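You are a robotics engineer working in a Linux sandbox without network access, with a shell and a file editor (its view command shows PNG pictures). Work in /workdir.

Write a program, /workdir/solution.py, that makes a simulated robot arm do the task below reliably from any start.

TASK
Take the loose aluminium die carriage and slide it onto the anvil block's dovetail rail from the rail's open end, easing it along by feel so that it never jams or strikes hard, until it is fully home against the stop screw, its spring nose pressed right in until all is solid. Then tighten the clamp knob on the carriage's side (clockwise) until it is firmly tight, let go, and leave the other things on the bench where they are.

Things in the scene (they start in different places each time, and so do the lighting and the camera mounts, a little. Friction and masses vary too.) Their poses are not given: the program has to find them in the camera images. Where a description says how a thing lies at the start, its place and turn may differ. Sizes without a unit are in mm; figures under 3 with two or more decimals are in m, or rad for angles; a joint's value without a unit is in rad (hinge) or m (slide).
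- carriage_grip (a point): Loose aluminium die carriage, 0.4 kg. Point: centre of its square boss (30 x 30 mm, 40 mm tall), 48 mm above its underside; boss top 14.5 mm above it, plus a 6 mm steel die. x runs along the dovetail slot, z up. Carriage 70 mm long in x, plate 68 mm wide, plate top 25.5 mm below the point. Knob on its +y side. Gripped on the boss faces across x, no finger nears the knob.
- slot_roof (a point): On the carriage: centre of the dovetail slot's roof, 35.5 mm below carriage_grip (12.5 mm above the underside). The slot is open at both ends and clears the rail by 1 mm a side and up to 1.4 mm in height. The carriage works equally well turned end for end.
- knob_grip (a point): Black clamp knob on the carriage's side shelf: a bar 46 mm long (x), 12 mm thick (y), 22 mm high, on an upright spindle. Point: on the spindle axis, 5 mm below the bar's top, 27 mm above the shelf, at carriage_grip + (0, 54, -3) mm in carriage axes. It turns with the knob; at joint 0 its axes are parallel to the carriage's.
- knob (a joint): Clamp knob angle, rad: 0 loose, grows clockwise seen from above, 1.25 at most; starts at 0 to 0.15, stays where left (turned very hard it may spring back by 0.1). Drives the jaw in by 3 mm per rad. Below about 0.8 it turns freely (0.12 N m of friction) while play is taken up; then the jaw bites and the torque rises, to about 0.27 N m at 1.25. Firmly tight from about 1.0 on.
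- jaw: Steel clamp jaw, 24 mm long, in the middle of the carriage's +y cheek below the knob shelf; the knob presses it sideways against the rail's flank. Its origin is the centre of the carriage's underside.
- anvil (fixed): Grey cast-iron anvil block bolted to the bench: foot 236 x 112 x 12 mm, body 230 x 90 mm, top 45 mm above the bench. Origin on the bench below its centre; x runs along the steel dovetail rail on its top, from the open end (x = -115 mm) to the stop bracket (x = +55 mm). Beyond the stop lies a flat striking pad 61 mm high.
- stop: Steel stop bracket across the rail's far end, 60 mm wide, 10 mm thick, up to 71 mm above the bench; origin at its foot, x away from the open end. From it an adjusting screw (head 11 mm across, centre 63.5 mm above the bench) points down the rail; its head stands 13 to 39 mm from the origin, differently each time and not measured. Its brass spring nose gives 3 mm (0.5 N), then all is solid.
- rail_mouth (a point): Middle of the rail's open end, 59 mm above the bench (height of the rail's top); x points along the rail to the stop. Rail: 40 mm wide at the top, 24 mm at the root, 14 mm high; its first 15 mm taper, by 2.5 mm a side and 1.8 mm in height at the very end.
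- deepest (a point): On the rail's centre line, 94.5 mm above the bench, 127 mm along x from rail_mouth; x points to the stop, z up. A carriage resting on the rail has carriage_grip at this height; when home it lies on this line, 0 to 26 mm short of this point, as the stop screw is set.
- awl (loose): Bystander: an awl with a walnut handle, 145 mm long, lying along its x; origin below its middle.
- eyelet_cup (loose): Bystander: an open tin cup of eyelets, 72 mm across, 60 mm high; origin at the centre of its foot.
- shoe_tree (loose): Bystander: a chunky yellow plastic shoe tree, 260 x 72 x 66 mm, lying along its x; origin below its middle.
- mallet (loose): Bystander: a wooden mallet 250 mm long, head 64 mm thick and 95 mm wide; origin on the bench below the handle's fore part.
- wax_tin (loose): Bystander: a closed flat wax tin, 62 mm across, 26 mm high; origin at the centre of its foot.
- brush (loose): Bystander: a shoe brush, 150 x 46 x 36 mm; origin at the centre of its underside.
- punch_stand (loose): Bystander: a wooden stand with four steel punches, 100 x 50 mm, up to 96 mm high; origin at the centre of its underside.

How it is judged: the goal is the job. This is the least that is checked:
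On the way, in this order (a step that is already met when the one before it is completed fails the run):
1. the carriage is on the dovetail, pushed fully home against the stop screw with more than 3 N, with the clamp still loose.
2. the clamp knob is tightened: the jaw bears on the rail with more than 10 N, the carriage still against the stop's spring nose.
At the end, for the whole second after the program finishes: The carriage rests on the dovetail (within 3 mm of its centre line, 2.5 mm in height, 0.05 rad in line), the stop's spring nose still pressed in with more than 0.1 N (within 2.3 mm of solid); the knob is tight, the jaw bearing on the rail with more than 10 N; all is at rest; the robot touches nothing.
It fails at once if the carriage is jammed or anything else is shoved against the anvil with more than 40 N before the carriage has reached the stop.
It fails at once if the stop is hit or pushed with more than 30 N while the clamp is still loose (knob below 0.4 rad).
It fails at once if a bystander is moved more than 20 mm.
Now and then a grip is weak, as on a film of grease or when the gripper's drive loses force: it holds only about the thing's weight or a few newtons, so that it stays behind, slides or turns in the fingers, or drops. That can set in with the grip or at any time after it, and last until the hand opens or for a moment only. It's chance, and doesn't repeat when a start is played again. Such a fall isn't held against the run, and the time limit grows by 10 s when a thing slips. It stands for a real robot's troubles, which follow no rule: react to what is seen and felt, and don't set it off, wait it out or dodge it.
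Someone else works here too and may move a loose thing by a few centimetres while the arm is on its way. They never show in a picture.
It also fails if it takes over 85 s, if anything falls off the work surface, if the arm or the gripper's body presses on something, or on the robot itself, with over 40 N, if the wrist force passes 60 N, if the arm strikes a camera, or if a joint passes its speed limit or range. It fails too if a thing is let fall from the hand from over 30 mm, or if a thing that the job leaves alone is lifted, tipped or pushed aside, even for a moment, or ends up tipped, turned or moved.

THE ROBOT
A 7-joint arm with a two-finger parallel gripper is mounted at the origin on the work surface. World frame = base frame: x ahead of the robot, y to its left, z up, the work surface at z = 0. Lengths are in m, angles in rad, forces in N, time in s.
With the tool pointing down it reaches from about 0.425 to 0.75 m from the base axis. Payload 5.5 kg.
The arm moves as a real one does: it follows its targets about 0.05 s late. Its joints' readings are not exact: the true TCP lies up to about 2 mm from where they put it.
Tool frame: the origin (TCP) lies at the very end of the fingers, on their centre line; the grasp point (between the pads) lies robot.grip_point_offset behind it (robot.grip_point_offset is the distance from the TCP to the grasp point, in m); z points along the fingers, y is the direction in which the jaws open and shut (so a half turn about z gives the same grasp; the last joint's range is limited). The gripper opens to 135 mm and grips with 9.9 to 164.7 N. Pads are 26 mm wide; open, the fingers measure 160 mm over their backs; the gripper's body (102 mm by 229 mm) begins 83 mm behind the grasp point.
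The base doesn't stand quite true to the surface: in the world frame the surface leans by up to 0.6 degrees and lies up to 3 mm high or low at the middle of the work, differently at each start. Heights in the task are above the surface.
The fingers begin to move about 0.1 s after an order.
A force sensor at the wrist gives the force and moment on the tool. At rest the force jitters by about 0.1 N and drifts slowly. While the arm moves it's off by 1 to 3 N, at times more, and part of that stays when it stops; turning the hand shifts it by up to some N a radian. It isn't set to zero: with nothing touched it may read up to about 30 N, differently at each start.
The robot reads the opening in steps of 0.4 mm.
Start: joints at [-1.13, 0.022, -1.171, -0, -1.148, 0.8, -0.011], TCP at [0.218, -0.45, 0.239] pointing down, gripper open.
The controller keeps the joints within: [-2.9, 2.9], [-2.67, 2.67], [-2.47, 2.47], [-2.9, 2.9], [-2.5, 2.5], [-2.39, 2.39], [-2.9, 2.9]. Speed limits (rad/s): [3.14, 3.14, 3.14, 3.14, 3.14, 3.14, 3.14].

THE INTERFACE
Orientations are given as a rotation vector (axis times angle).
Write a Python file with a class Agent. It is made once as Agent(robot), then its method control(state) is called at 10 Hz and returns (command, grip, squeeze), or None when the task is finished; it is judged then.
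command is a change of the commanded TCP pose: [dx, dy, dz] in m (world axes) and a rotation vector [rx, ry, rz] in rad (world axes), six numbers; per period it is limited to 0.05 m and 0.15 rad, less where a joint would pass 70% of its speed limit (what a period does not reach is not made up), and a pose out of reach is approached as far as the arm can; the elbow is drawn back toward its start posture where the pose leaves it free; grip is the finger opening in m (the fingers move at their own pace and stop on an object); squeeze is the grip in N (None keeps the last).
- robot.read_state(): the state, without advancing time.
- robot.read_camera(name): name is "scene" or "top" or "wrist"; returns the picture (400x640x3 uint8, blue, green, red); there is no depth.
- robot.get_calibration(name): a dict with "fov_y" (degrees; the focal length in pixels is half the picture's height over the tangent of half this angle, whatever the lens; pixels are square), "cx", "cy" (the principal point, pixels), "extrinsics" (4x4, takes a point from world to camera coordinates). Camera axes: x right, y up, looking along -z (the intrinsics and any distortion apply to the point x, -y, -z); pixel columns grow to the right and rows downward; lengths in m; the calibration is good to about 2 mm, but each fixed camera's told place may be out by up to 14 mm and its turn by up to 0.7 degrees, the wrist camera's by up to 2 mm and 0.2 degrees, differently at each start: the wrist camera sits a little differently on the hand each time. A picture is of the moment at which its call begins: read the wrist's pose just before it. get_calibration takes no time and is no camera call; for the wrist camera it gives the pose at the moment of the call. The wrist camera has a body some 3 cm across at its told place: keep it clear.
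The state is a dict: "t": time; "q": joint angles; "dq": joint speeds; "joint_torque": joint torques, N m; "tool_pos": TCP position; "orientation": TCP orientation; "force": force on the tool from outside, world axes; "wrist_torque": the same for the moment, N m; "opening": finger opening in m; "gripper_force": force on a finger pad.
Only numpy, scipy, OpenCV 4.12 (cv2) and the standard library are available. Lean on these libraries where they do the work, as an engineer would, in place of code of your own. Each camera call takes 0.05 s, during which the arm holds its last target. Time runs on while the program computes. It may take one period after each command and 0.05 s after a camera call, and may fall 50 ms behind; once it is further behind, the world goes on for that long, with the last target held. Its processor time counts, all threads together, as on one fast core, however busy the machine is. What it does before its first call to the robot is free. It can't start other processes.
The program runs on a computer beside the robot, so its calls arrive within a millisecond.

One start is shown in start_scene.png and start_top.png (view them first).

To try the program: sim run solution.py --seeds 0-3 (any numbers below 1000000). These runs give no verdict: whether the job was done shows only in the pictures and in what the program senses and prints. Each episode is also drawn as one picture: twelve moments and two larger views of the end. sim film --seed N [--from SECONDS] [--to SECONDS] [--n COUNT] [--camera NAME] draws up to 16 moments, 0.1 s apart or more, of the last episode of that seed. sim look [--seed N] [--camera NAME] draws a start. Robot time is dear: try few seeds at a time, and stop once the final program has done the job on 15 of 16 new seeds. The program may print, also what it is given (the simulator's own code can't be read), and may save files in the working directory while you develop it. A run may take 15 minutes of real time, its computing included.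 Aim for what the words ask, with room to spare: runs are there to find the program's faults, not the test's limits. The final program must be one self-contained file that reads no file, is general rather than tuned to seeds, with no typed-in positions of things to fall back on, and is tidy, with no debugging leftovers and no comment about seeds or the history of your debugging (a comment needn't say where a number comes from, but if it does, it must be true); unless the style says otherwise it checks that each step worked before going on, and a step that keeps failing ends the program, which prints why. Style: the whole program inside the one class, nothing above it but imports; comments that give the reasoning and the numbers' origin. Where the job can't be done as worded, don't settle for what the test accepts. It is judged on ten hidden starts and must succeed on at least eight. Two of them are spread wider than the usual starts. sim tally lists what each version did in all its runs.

View /workdir/start_scene.png

View /workdir/start_top.png

```bash
cd /workdir; ls -la; sim --help; sim run --help; sim look --help; nproc; python3 -c "import cv2,scipy;print(cv2.__version__,scipy.__version__)"
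```

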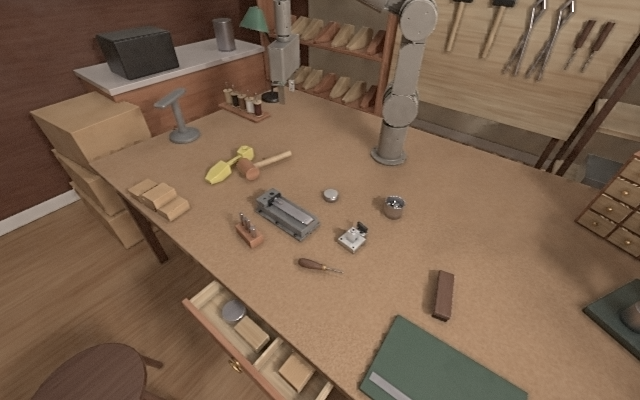

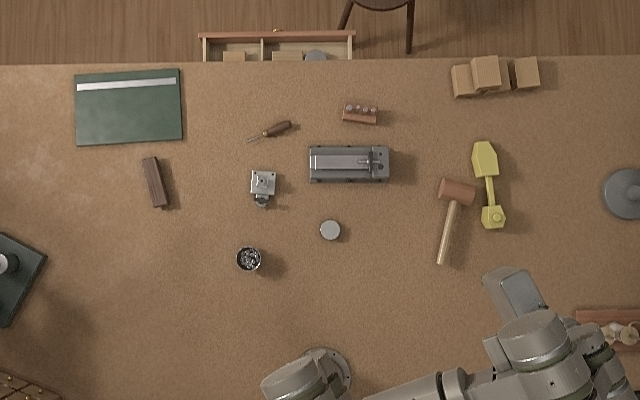

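```text
total 704
drwxr-xr-x  3 agent agent   4096 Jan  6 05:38 .
drwxr-xr-x 23 root  root    4096 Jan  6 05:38 ..
drwxr-xr-x  2 agent agent   4096 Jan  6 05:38 pics
-rw-r--r--  1 agent agent 353415 Jan  1  1970 start_scene.png
-rw-r--r--  1 agent agent 351231 Jan  1  1970 start_top.png
usage: sim [-h] {run,look,film,tally} ...

positional arguments:
  {run,look,film,tally}

options:
  -h, --help            show this help message and exit
usage: sim run [-h] [--seeds SEEDS] [--film] program

positional arguments:
  program

options:
  -h, --help     show this help message and exit
  --seeds SEEDS
  --film
usage: sim look [-h] [--seed SEED] [--camera CAMERA]

options:
  -h, --help       show this help message and exit
  --seed SEED
  --camera CAMERA
4
4.12.0 1.16.1
```

```bash
cd /workdir; for s in 0 1 2 3 4 5 6 7; do sim look --seed $s --camera top; done; sim look --seed 0 --camera wrist; ls pics; sim tally
```

```text
picture: /workdir/pics/look_1.png
picture: /workdir/pics/look_2.png
picture: /workdir/pics/look_3.png
picture: /workdir/pics/look_4.png
picture: /workdir/pics/look_5.png
picture: /workdir/pics/look_6.png
picture: /workdir/pics/look_7.png
picture: /workdir/pics/look_8.png
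picture: /workdir/pics/look_9.png
look_1.png
look_2.png
look_3.png
look_4.png
look_5.png
look_6.png
look_7.png
look_8.png
look_9.png
no runs yet
```

```bash
cd /workdir; python3 -c "
import cv2,numpy as np
I=[cv2.imread(f'pics/look_{i}.png') for i in range(1,10)]
print([i.shape for i in I])
cv2.imwrite('m.png',np.vstack([np.hstack(I[k:k+3]) for k in (0,3,6)]))"
```

View /workdir/m.png

```text
[(400, 640, 3), (400, 640, 3), (400, 640, 3), (400, 640, 3), (400, 640, 3), (400, 640, 3), (400, 640, 3), (400, 640, 3), (400, 640, 3)]
```

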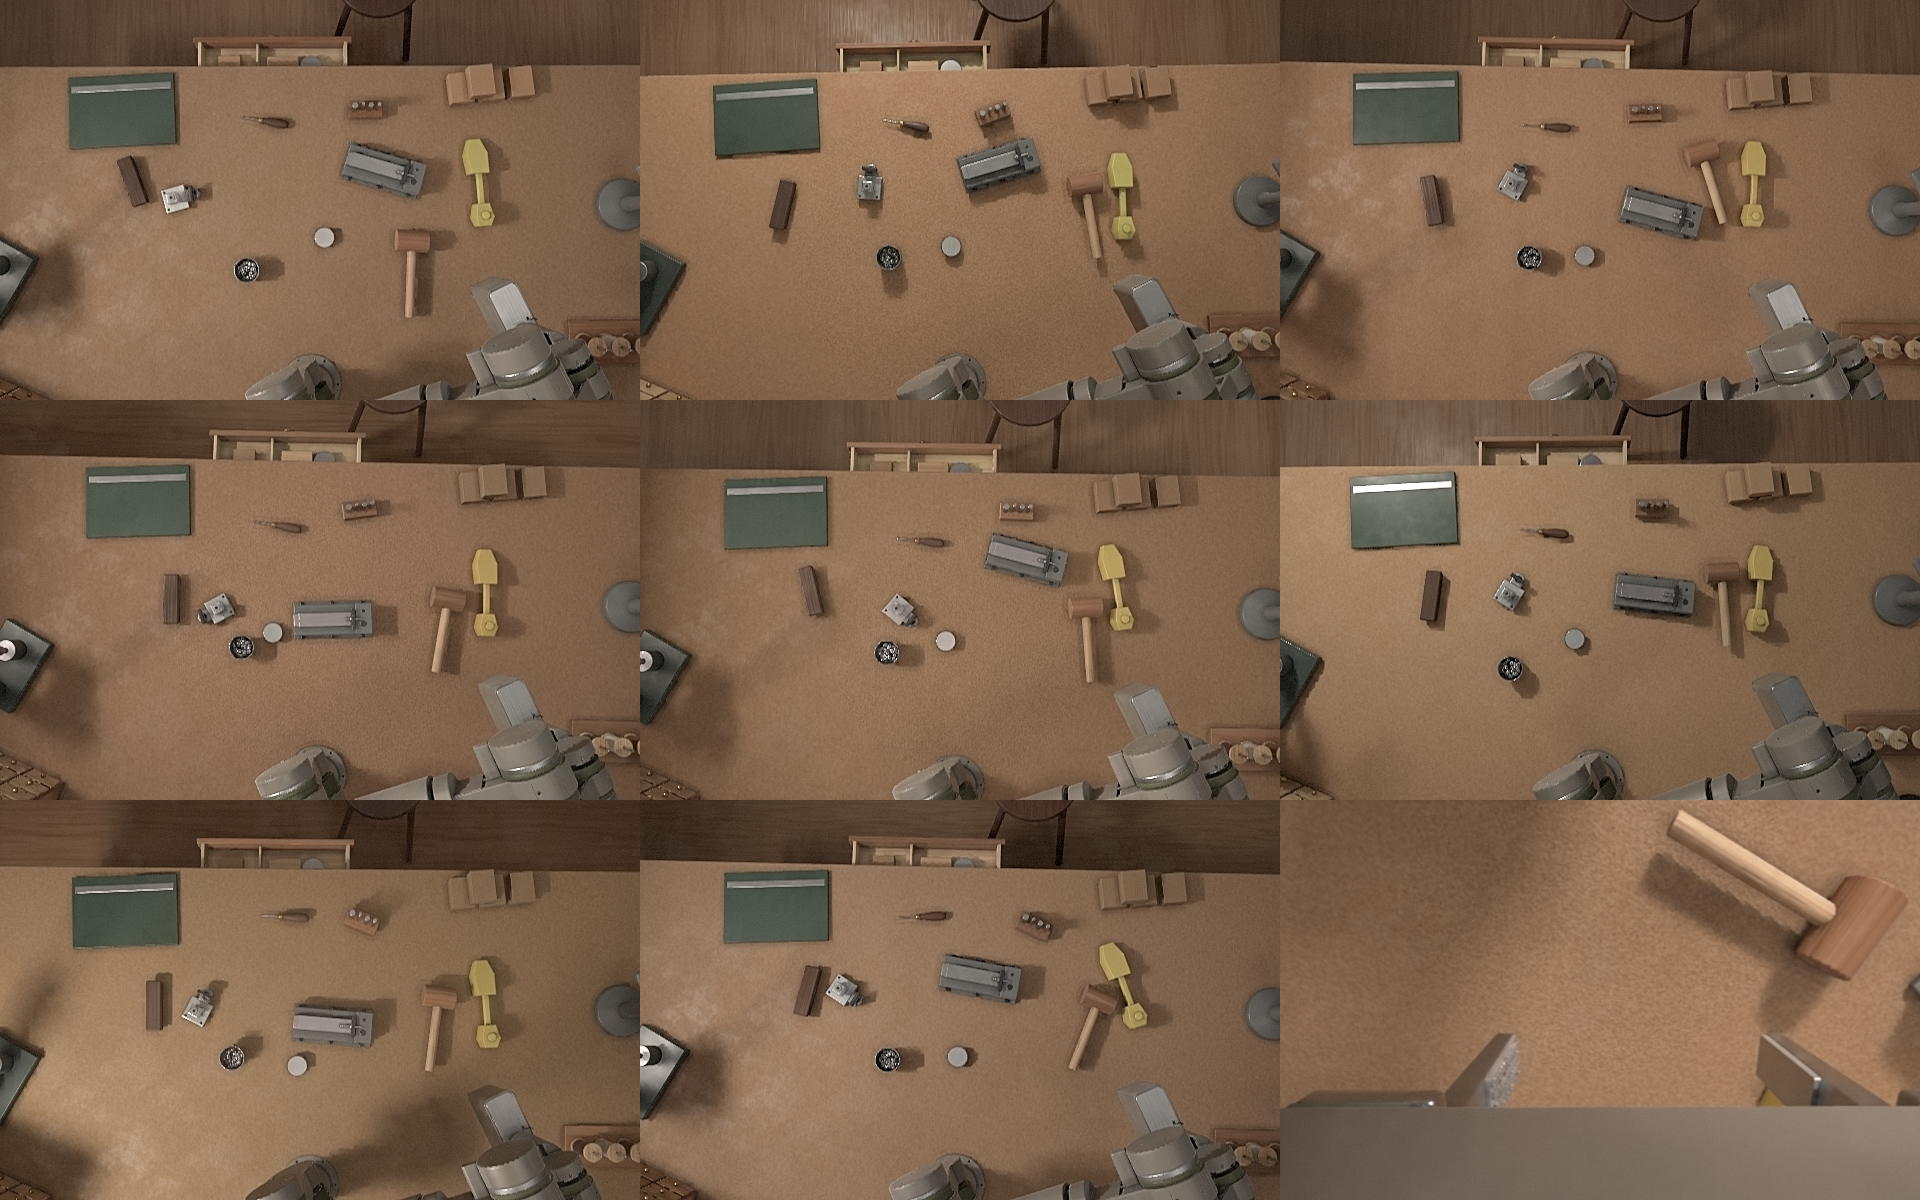

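```bash
cd /workdir; mkdir -p d; cat > p0.py <<'E'
import numpy as np, cv2, pickle
from scipy.spatial.transform import Rotation as R
class Agent:
    def __init__(s, robot):
        s.r=robot; np.set_printoptions(precision=4,suppress=True)
        print([a for a in dir(robot) if not a.startswith('_')], robot.grip_point_offset)
        st=robot.read_state(); print(st)
        for n in ('scene','top','wrist'):
            c=robot.get_calibration(n); print(n,c); print(np.linalg.inv(c['extrinsics']))
        T=np.eye(4);T[:3,:3]=R.from_rotvec(st['orientation']).as_matrix();T[:3,3]=st['tool_pos']
        print(T);print(np.linalg.inv(T)@np.linalg.inv(c['extrinsics']))
    def control(s,st): return None
E
sim run p0.py --seeds 0
```

```text
seed 0: ran (1.3 s)
  peaks (forces smoothed over 0.04 s; joint_speed as a share of its limit): {'wrist_N': 0.06, 'joint_speed': 0.0}
  printed:
    ['IKError', 'get_calibration', 'grip_point_offset', 'read_camera', 'read_state'] 0.0115
    {'t': 0.0, 'q': array([-1.1304,  0.023 , -1.1716,  0.0001, -1.1482,  0.8002, -0.0114]), 'dq': array([-0.0009, -0.0005, -0.0009, -0.0001,  0.0002,  0.0008,  0.0003]), 'joint_torque': array([ -0.174 , -40.1513,  39.6678,  -2.218 ,   4.127 ,  -0.0448,
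             0.0587]), 'tool_pos': array([ 0.2182, -0.4495,  0.238 ]), 'orientation': array([-1.6668, -2.6617, -0.0012]), 'force': array([  4.1223,   7.6832, -12.854 ]), 'wrist_torque': array([ 0.2807, -0.2639, -0.069 ]), 'gripper_force': 0.0, 'opening': 0.135343}
    scene {'fov_y': 70.12511667173621, 'cx': 314.8762058569973, 'cy': 200.3806652710812, 'extrinsics': array([[-0.613 ,  0.7899,  0.0186,  0.3213],
           [-0.5349, -0.4322,  0.726 ,  0.2223],
           [ 0.5815,  0.4351,  0.6875, -1.4217],
           [ 0.    ,  0.    ,  0.    ,  1.    ]])}
    [[-0.613  -0.5349  0.5815  1.1426]
     [ 0.7899 -0.4322  0.4351  0.4608]
     [ 0.0186  0.726   0.6875  0.8101]
     [ 0.      0.      0.      1.    ]]
    top {'fov_y': 40.74888671477498, 'cx': 316.47535942659806, 'cy': 195.99386820725135, 'extrinsics': array([[-0.013 , -0.9999, -0.0051, -0.0078],
           [ 0.9968, -0.0134,  0.0792, -0.554 ],
           [-0.0792, -0.004 ,  0.9968, -1.577 ],
           [ 0.    ,  0.    ,  0.    ,  1.    ]])}
    [[-0.013   0.9968 -0.0792  0.4272]
     [-0.9999 -0.0134 -0.004  -0.0216]
     [-0.0051  0.0792  0.9968  1.6158]
     [ 0.      0.      0.      1.    ]]
    wrist {'fov_y': 57.18174921869688, 'cx': 319.0358593854096, 'cy': 201.6203227466171, 'extrinsics': array([[ 0.8999,  0.4361,  0.0002,  0.0222],
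           [-0.4212,  0.8692, -0.2591,  0.515 ],
           [-0.1132,  0.2331,  0.9658, -0.3088],
           [ 0.    ,  0.    ,  0.    ,  1.    ]])}
    [[ 0.8999 -0.4212 -0.1132  0.1619]
     [ 0.4361  0.8692  0.2331 -0.3853]
     [ 0.0002 -0.2591  0.9658  0.4317]
     [ 0.      0.      0.      1.    ]]
    [[-0.4366  0.8997 -0.0005  0.2182]
     [ 0.8997  0.4366  0.0012 -0.4495]
     [ 0.0013  0.0001 -1.      0.238 ]
     [ 0.      0.      0.      1.    ]]
    [[-0.0005  0.9655  0.2604  0.0825]
     [ 1.      0.0005  0.     -0.0226]
     [-0.0001  0.2604 -0.9655 -0.1936]
     [ 0.      0.      0.      1.    ]]
1 run
```

```bash
cd /workdir; cat > p1.py <<'E'
import numpy as np, cv2, pickle, time
from scipy.spatial.transform import Rotation as R
class Agent:
    def __init__(s, robot):
        s.r=robot; np.set_printoptions(precision=4,suppress=True); s.g=s.run(); s.D=[]
    def control(s,st):
        s.st=st
        return next(s.g,None)
    def snap(s,n,tag):
        st=s.r.read_state(); c=s.r.get_calibration(n); im=s.r.read_camera(n); s.D.append((tag,im,c,st)); return im,c
    def go(s,p,yaw):
        Rt=R.from_euler('z',yaw)*R.from_euler('x',np.pi)
        p0=s.p.copy();R0=s.R; rv=(Rt*R0.inv()).as_rotvec()
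        n=int(max(np.linalg.norm(p-p0)/.025,np.linalg.norm(rv)/.08,4))+1
        for i in range(1,n+1):
            u=i/n;u=u*u*(3-2*u)
            q=p0+(p-p0)*u;Q=R.from_rotvec(rv*u)*R0
            yield np.r_[q-s.p,(Q*s.R.inv()).as_rotvec()],.135,None
            s.p=q;s.R=Q
        for i in range(4): yield np.zeros(6),.135,None
        print(round(s.st['t'],1),s.st['tool_pos']-p,(R.from_rotvec(s.st['orientation'])*Rt.inv()).as_rotvec(),s.st['q'],s.st['force'],s.st['wrist_torque'])
    def run(s):
        s.p=s.st['tool_pos'].copy(); s.R=R.from_rotvec(s.st['orientation'])
        s.snap('scene','scene')
        im,c=s.snap('top','top')
        h=cv2.cvtColor(cv2.GaussianBlur(im,(3,3),0),cv2.COLOR_BGR2HSV)
        m=cv2.morphologyEx((h[...,1]<60).astype(np.uint8),cv2.MORPH_CLOSE,np.ones((3,3)))
        n,l,S,C=cv2.connectedComponentsWithStats(m)
        T=np.linalg.inv(c['extrinsics']);f=200/np.tan(np.radians(c['fov_y']/2))
        B=[]
        for i in range(1,n):
            d=T[:3,:3]@[(C[i,0]-c['cx'])/f,-(C[i,1]-c['cy'])/f,-1];P=T[:3,3]+d*(.04-T[2,3])/d[2]
            if .35<P[0]<.75 and abs(P[1])<.45 and S[i,4]>200:B.append((S[i,4],P))
        B.sort(key=lambda b:-b[0]);print(B)
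        for nm,P in (('anvil',B[0][1]),('car',B[1][1])):
            for off,z,yaw in (((0,0),.2,np.pi),((0.02,0.05 if nm=='anvil' else 0),.12,np.pi),((0.02,-.08),.12,np.pi),((0.0,0.03),.12,np.pi+1.3)):
                yield from s.go(np.r_[P[:2]+off,z],yaw)
                s.snap('wrist',nm)
        pickle.dump(s.D,open('d/p1_%d.pkl'%int(time.time()*1000),'wb'))
E
sim run p1.py --seeds 0-2; ls d
```

```text
seed 0: ran (14.8 s)
  peaks (forces smoothed over 0.04 s; joint_speed as a share of its limit): {'wrist_N': 3.87, 'joint_speed': 0.45}
  printed:
    [(np.int32(2796), array([ 0.6247, -0.2131,  0.04  ])), (np.int32(694), array([0.5528, 0.3928, 0.04  ])), (np.int32(304), array([ 0.4317, -0.0351,  0.04  ]))]
    2.4 [-0.     -0.0005  0.0006] [-0.0004 -0.0014 -0.0006] [-0.3382  0.4697 -0.7836  0.0001 -0.901   0.9858 -0.3375] [  2.7771   7.7712 -13.5262] [ 0.364  -0.1184  0.0128]
    3.4 [ 0.0005 -0.0001  0.0011] [-0.0004 -0.0018  0.0011] [-0.2563  0.4751 -0.9318  0.0001 -0.8901  0.8428 -0.2574] [  3.1629   7.3394 -12.9066] [ 0.3552 -0.1266  0.0105]
    4.4 [ 0.      0.     -0.0003] [-0.0001 -0.0005  0.0002] [-0.4348  0.6127 -0.7687  0.0001 -0.8192  0.9405 -0.435 ] [  2.967    7.6798 -13.1655] [ 0.3705 -0.1339  0.0047]
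    6.5 [-0.     -0.0013  0.0006] [ 0.0002  0.0003 -0.0006] [-0.2959  0.4358 -0.9781  0.0001 -0.9126  0.8154 -1.5953] [  3.0355   6.1245 -12.9639] [ 0.241  -0.0062  0.0722]
    9.4 [-0.0009  0.001   0.0006] [ 0.0021 -0.0004  0.0015] [ 0.6102  0.5265 -0.7183  0.0015 -0.8657  1.0295  0.6092] [  2.9364   7.1924 -12.7622] [ 0.3334 -0.1153  0.002 ]
    10.3 [0.0003 0.0001 0.0007] [ 0.0003 -0.0015 -0.0001] [ 0.5932  0.5661 -0.825  -0.0006 -0.8382  0.911   0.5932] [  3.0609   7.3281 -12.9554] [ 0.3441 -0.1308  0.0072]
    11.3 [ 0.0004 -0.0014 -0.0004] [-0.0011 -0.0005 -0.0014] [ 0.4898  0.4376 -0.9789 -0.0012 -0.9074  0.8177  0.491 ] [  2.7602   7.2833 -13.3429] [ 0.3509 -0.1161  0.0047]
    13.4 [ 0.0009 -0.0013  0.0007] [ 0.0002 -0.0022 -0.0005] [ 0.6433  0.5704 -0.8183 -0.0012 -0.8424  0.9086 -0.6564] [  2.557    6.2706 -12.6308] [0.2341 0.0206 0.0641]
seed 1: ran (14.4 s)
  peaks (forces smoothed over 0.04 s; joint_speed as a share of its limit): {'wrist_N': 3.87, 'joint_speed': 0.53}
  printed:
    [(np.int32(2514), array([ 0.6336, -0.1155,  0.04  ])), (np.int32(610), array([0.5786, 0.2705, 0.04  ])), (np.int32(323), array([0.3588, 0.2139, 0.04  ])), (np.int32(280), array([0.3914, 0.0324, 0.04  ]))]
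    2.7 [ 0.0001 -0.0003  0.0006] [-0.0002 -0.0015 -0.0002] [-0.1896  0.4198 -0.8401  0.0001 -0.9306  0.9496 -0.1894] [ 1.2359 -6.2843 -3.4451] [-0.0701 -0.0526  0.0921]
    3.6 [0.0004 0.0001 0.0007] [-0.0001 -0.0014  0.001 ] [-0.1084  0.4514 -0.96    0.0001 -0.9041  0.8247 -0.1094] [ 1.3569 -6.4086 -3.6512] [-0.0619 -0.0353  0.1004]
    4.7 [0.0003 0.     0.0002] [-0.0004 -0.0017  0.0003] [-0.2989  0.5287 -0.8691  0.0001 -0.8663  0.8758 -0.2992] [ 1.1199 -6.7498 -3.6046] [-0.0704 -0.0464  0.0915]
    6.8 [ 0.0001 -0.0013  0.0005] [ 0.0001  0.0003 -0.0006] [-0.1452  0.4019 -1.0168  0.0001 -0.9321  0.791  -1.4446] [ 1.0985 -5.8465 -3.2948] [-0.0277 -0.0431  0.0686]
    9.0 [-0.0004  0.0003  0.0006] [ 0.0008 -0.0016  0.0016] [ 0.4291  0.4026 -0.8593  0.0001 -0.9415  0.9364  0.4276] [ 1.2439 -6.6478 -3.1382] [-0.0704 -0.0468  0.1005]
    9.9 [0.0003 0.0003 0.0003] [ 0.0006 -0.0013 -0.0001] [ 0.4159  0.4516 -0.9601  0.0001 -0.9051  0.8233  0.4161] [ 1.3045 -6.5688 -3.1529] [-0.066  -0.0652  0.0994]
    10.9 [ 0.0002 -0.0012  0.    ] [ 0.0002 -0.0004 -0.0016] [ 0.2971  0.367  -1.0577  0.0001 -0.9484  0.7681  0.2987] [ 1.825  -6.4796 -3.328 ] [-0.0749 -0.0429  0.0951]
    13.1 [ 0.0004 -0.0009  0.0006] [ 0.0008 -0.0014 -0.0002] [ 0.4688  0.4364 -0.9765  0.0001 -0.9171  0.81   -0.831 ] [ 0.7356 -6.1163 -2.9986] [-0.0276 -0.0413  0.0667]
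seed 2: ran (13.9 s)
  peaks (forces smoothed over 0.04 s; joint_speed as a share of its limit): {'wrist_N': 3.78, 'joint_speed': 0.54}; upsets: ['carriage was moved 19 mm at 7.7 s']
  printed:
    [(np.int32(2609), array([ 0.5115, -0.2043,  0.04  ])), (np.int32(633), array([0.5966, 0.2364, 0.04  ])), (np.int32(348), array([0.3755, 0.1814, 0.04  ])), (np.int32(282), array([0.3833, 0.0213, 0.04  ]))]
    2.1 [-0.     -0.0005  0.0006] [-0.0005 -0.0014 -0.0005] [-0.3913  0.149  -1.1283  0.0001 -1.0737  0.789  -0.3908] [ -0.4396  -2.8072 -11.4187] [-0.171   0.0281  0.0054]
    3.0 [ 0.0001 -0.0002  0.0009] [-0.0002 -0.0008  0.0009] [-0.2931  0.1563 -1.2827  0.0001 -1.0473  0.6544 -0.294 ] [ -0.1161  -2.8963 -10.9266] [-0.1744  0.0359  0.002 ]
    4.1 [0.0008 0.     0.0002] [-0.001  -0.002   0.0009] [-0.5     0.2947 -1.1377  0.0001 -0.9836  0.7234 -0.5009] [ -0.1559  -2.743  -10.7839] [-0.1617  0.0352  0.0019]
    6.2 [ 0.     -0.0007  0.0006] [ 0.0014  0.0002 -0.0004] [-0.3413  0.1224 -1.3176  0.0012 -1.0632  0.6391 -1.6407] [ -0.2966  -2.6847 -10.9755] [-0.0719 -0.1679  0.0345]
    8.5 [-0.0006  0.0011  0.0006] [ 0.0022 -0.0011  0.0019] [ 0.3689  0.4118 -0.8488  0.0017 -0.9367  0.9425  0.3675] [ -0.1429  -2.8032 -11.1768] [-0.1764  0.0262 -0.0014]
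    9.4 [ 0.0004 -0.0001  0.0003] [ 0.     -0.0014 -0.0002] [ 0.3575  0.462  -0.9481 -0.0005 -0.8999  0.8303  0.3577] [ -0.051   -2.7299 -10.9186] [-0.1419 -0.0084  0.0073]
    10.4 [ 0.0004 -0.0018  0.0001] [-0.0007 -0.001  -0.0018] [ 0.2373  0.39   -1.0315 -0.001  -0.9369  0.7824  0.239 ] [ -0.2996  -2.6278 -11.3329] [-0.173   0.0308 -0.0011]
    12.6 [ 0.0005 -0.0014  0.0006] [-0.0003 -0.0018 -0.0004] [ 0.4096  0.4405 -0.9718 -0.001  -0.9148  0.8129 -0.8901] [ -0.3874  -2.9103 -11.1715] [-0.0826 -0.1613  0.0405]
seed 0 drawn, picture: /workdir/pics/film_4_0.png
seed 1 drawn, picture: /workdir/pics/film_4_1.png
seed 2 drawn, picture: /workdir/pics/film_4_2.png
3 run
p1_1799215637254.pkl
p1_1799215638055.pkl
p1_1799215638067.pkl
```

```bash
cd /workdir; python3 -c "
import cv2,numpy as np,pickle,glob
F=sorted(glob.glob('d/p1*'))
D=[pickle.load(open(f,'rb')) for f in F]
I=[d[1] for d in D[0][2:]]+[D[1][3][1],D[1][7][1],D[2][3][1],D[2][7][1]]
cv2.imwrite('m.png',np.vstack([np.hstack(I[k:k+3]) for k in (0,3,6,9)]))"
```

View /workdir/m.png

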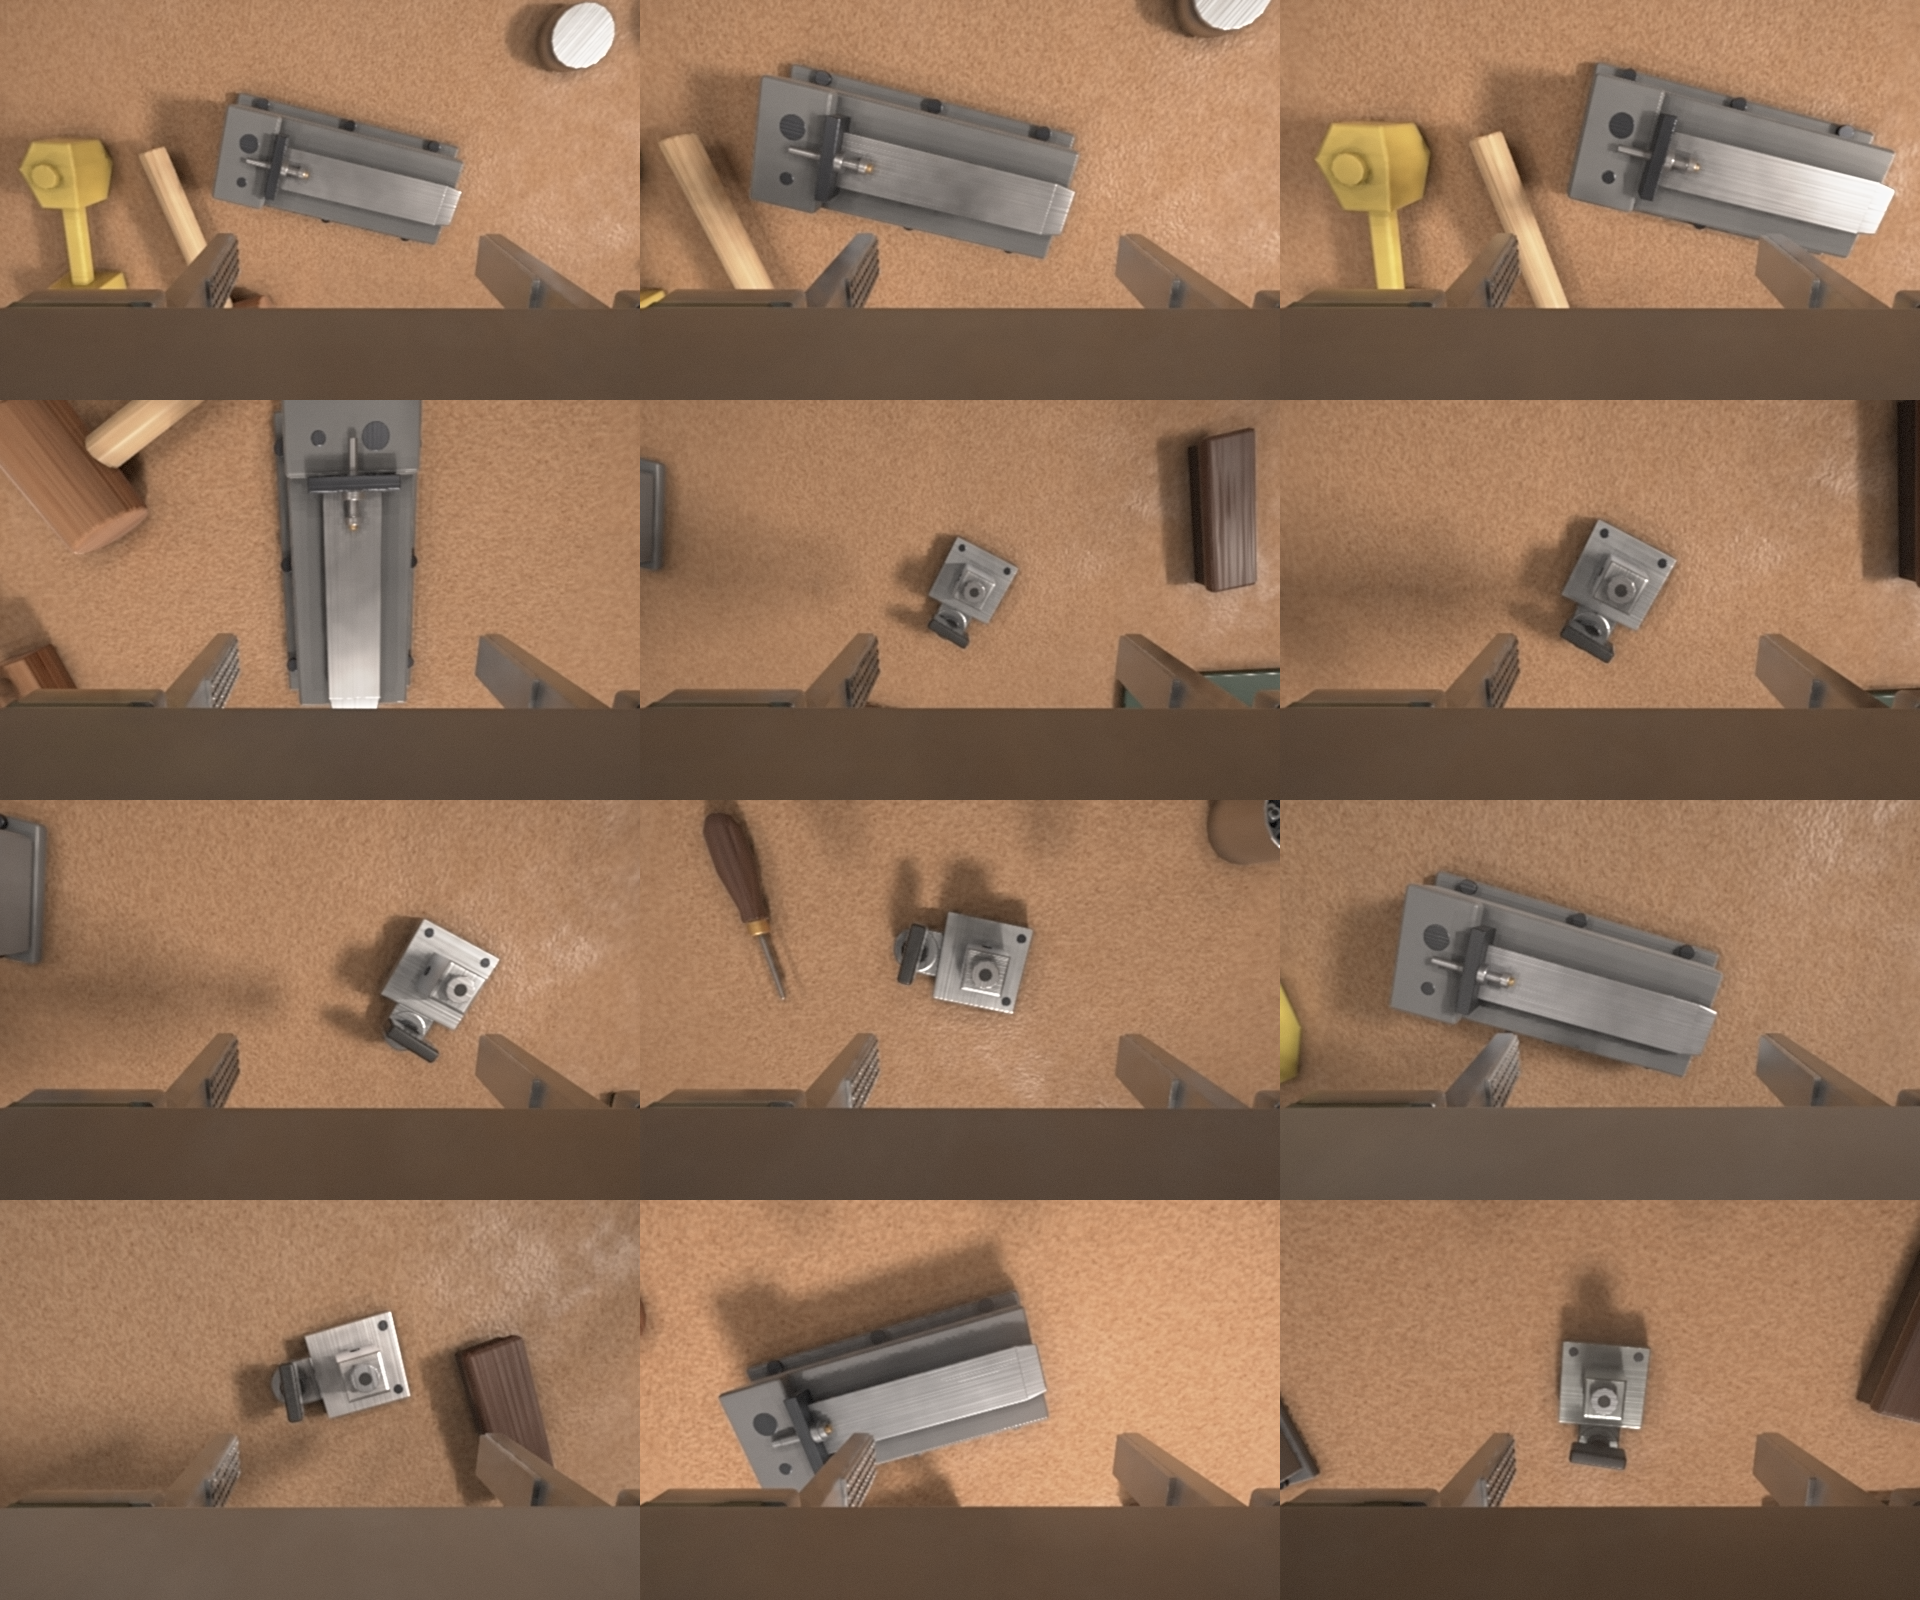

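```bash
cd /workdir; python3 -c "
import cv2,numpy as np,pickle,glob
F=sorted(glob.glob('d/p1*'))
D=[pickle.load(open(f,'rb')) for f in F]
z=lambda im,x,y,w,h,k:cv2.resize(im[y:y+h,x:x+w],None,fx=k,fy=k,interpolation=cv2.INTER_CUBIC)
a=z(D[0][3][1],90,50,375,220,4)
b=np.hstack([z(D[0][9][1],240,90,167,150,3),z(D[0][8][1],360,110,167,150,3),z(D[1][7][1],260,90,166,150,3)])
cv2.imwrite('m.png',np.vstack([a,b]))"
```

View /workdir/m.png

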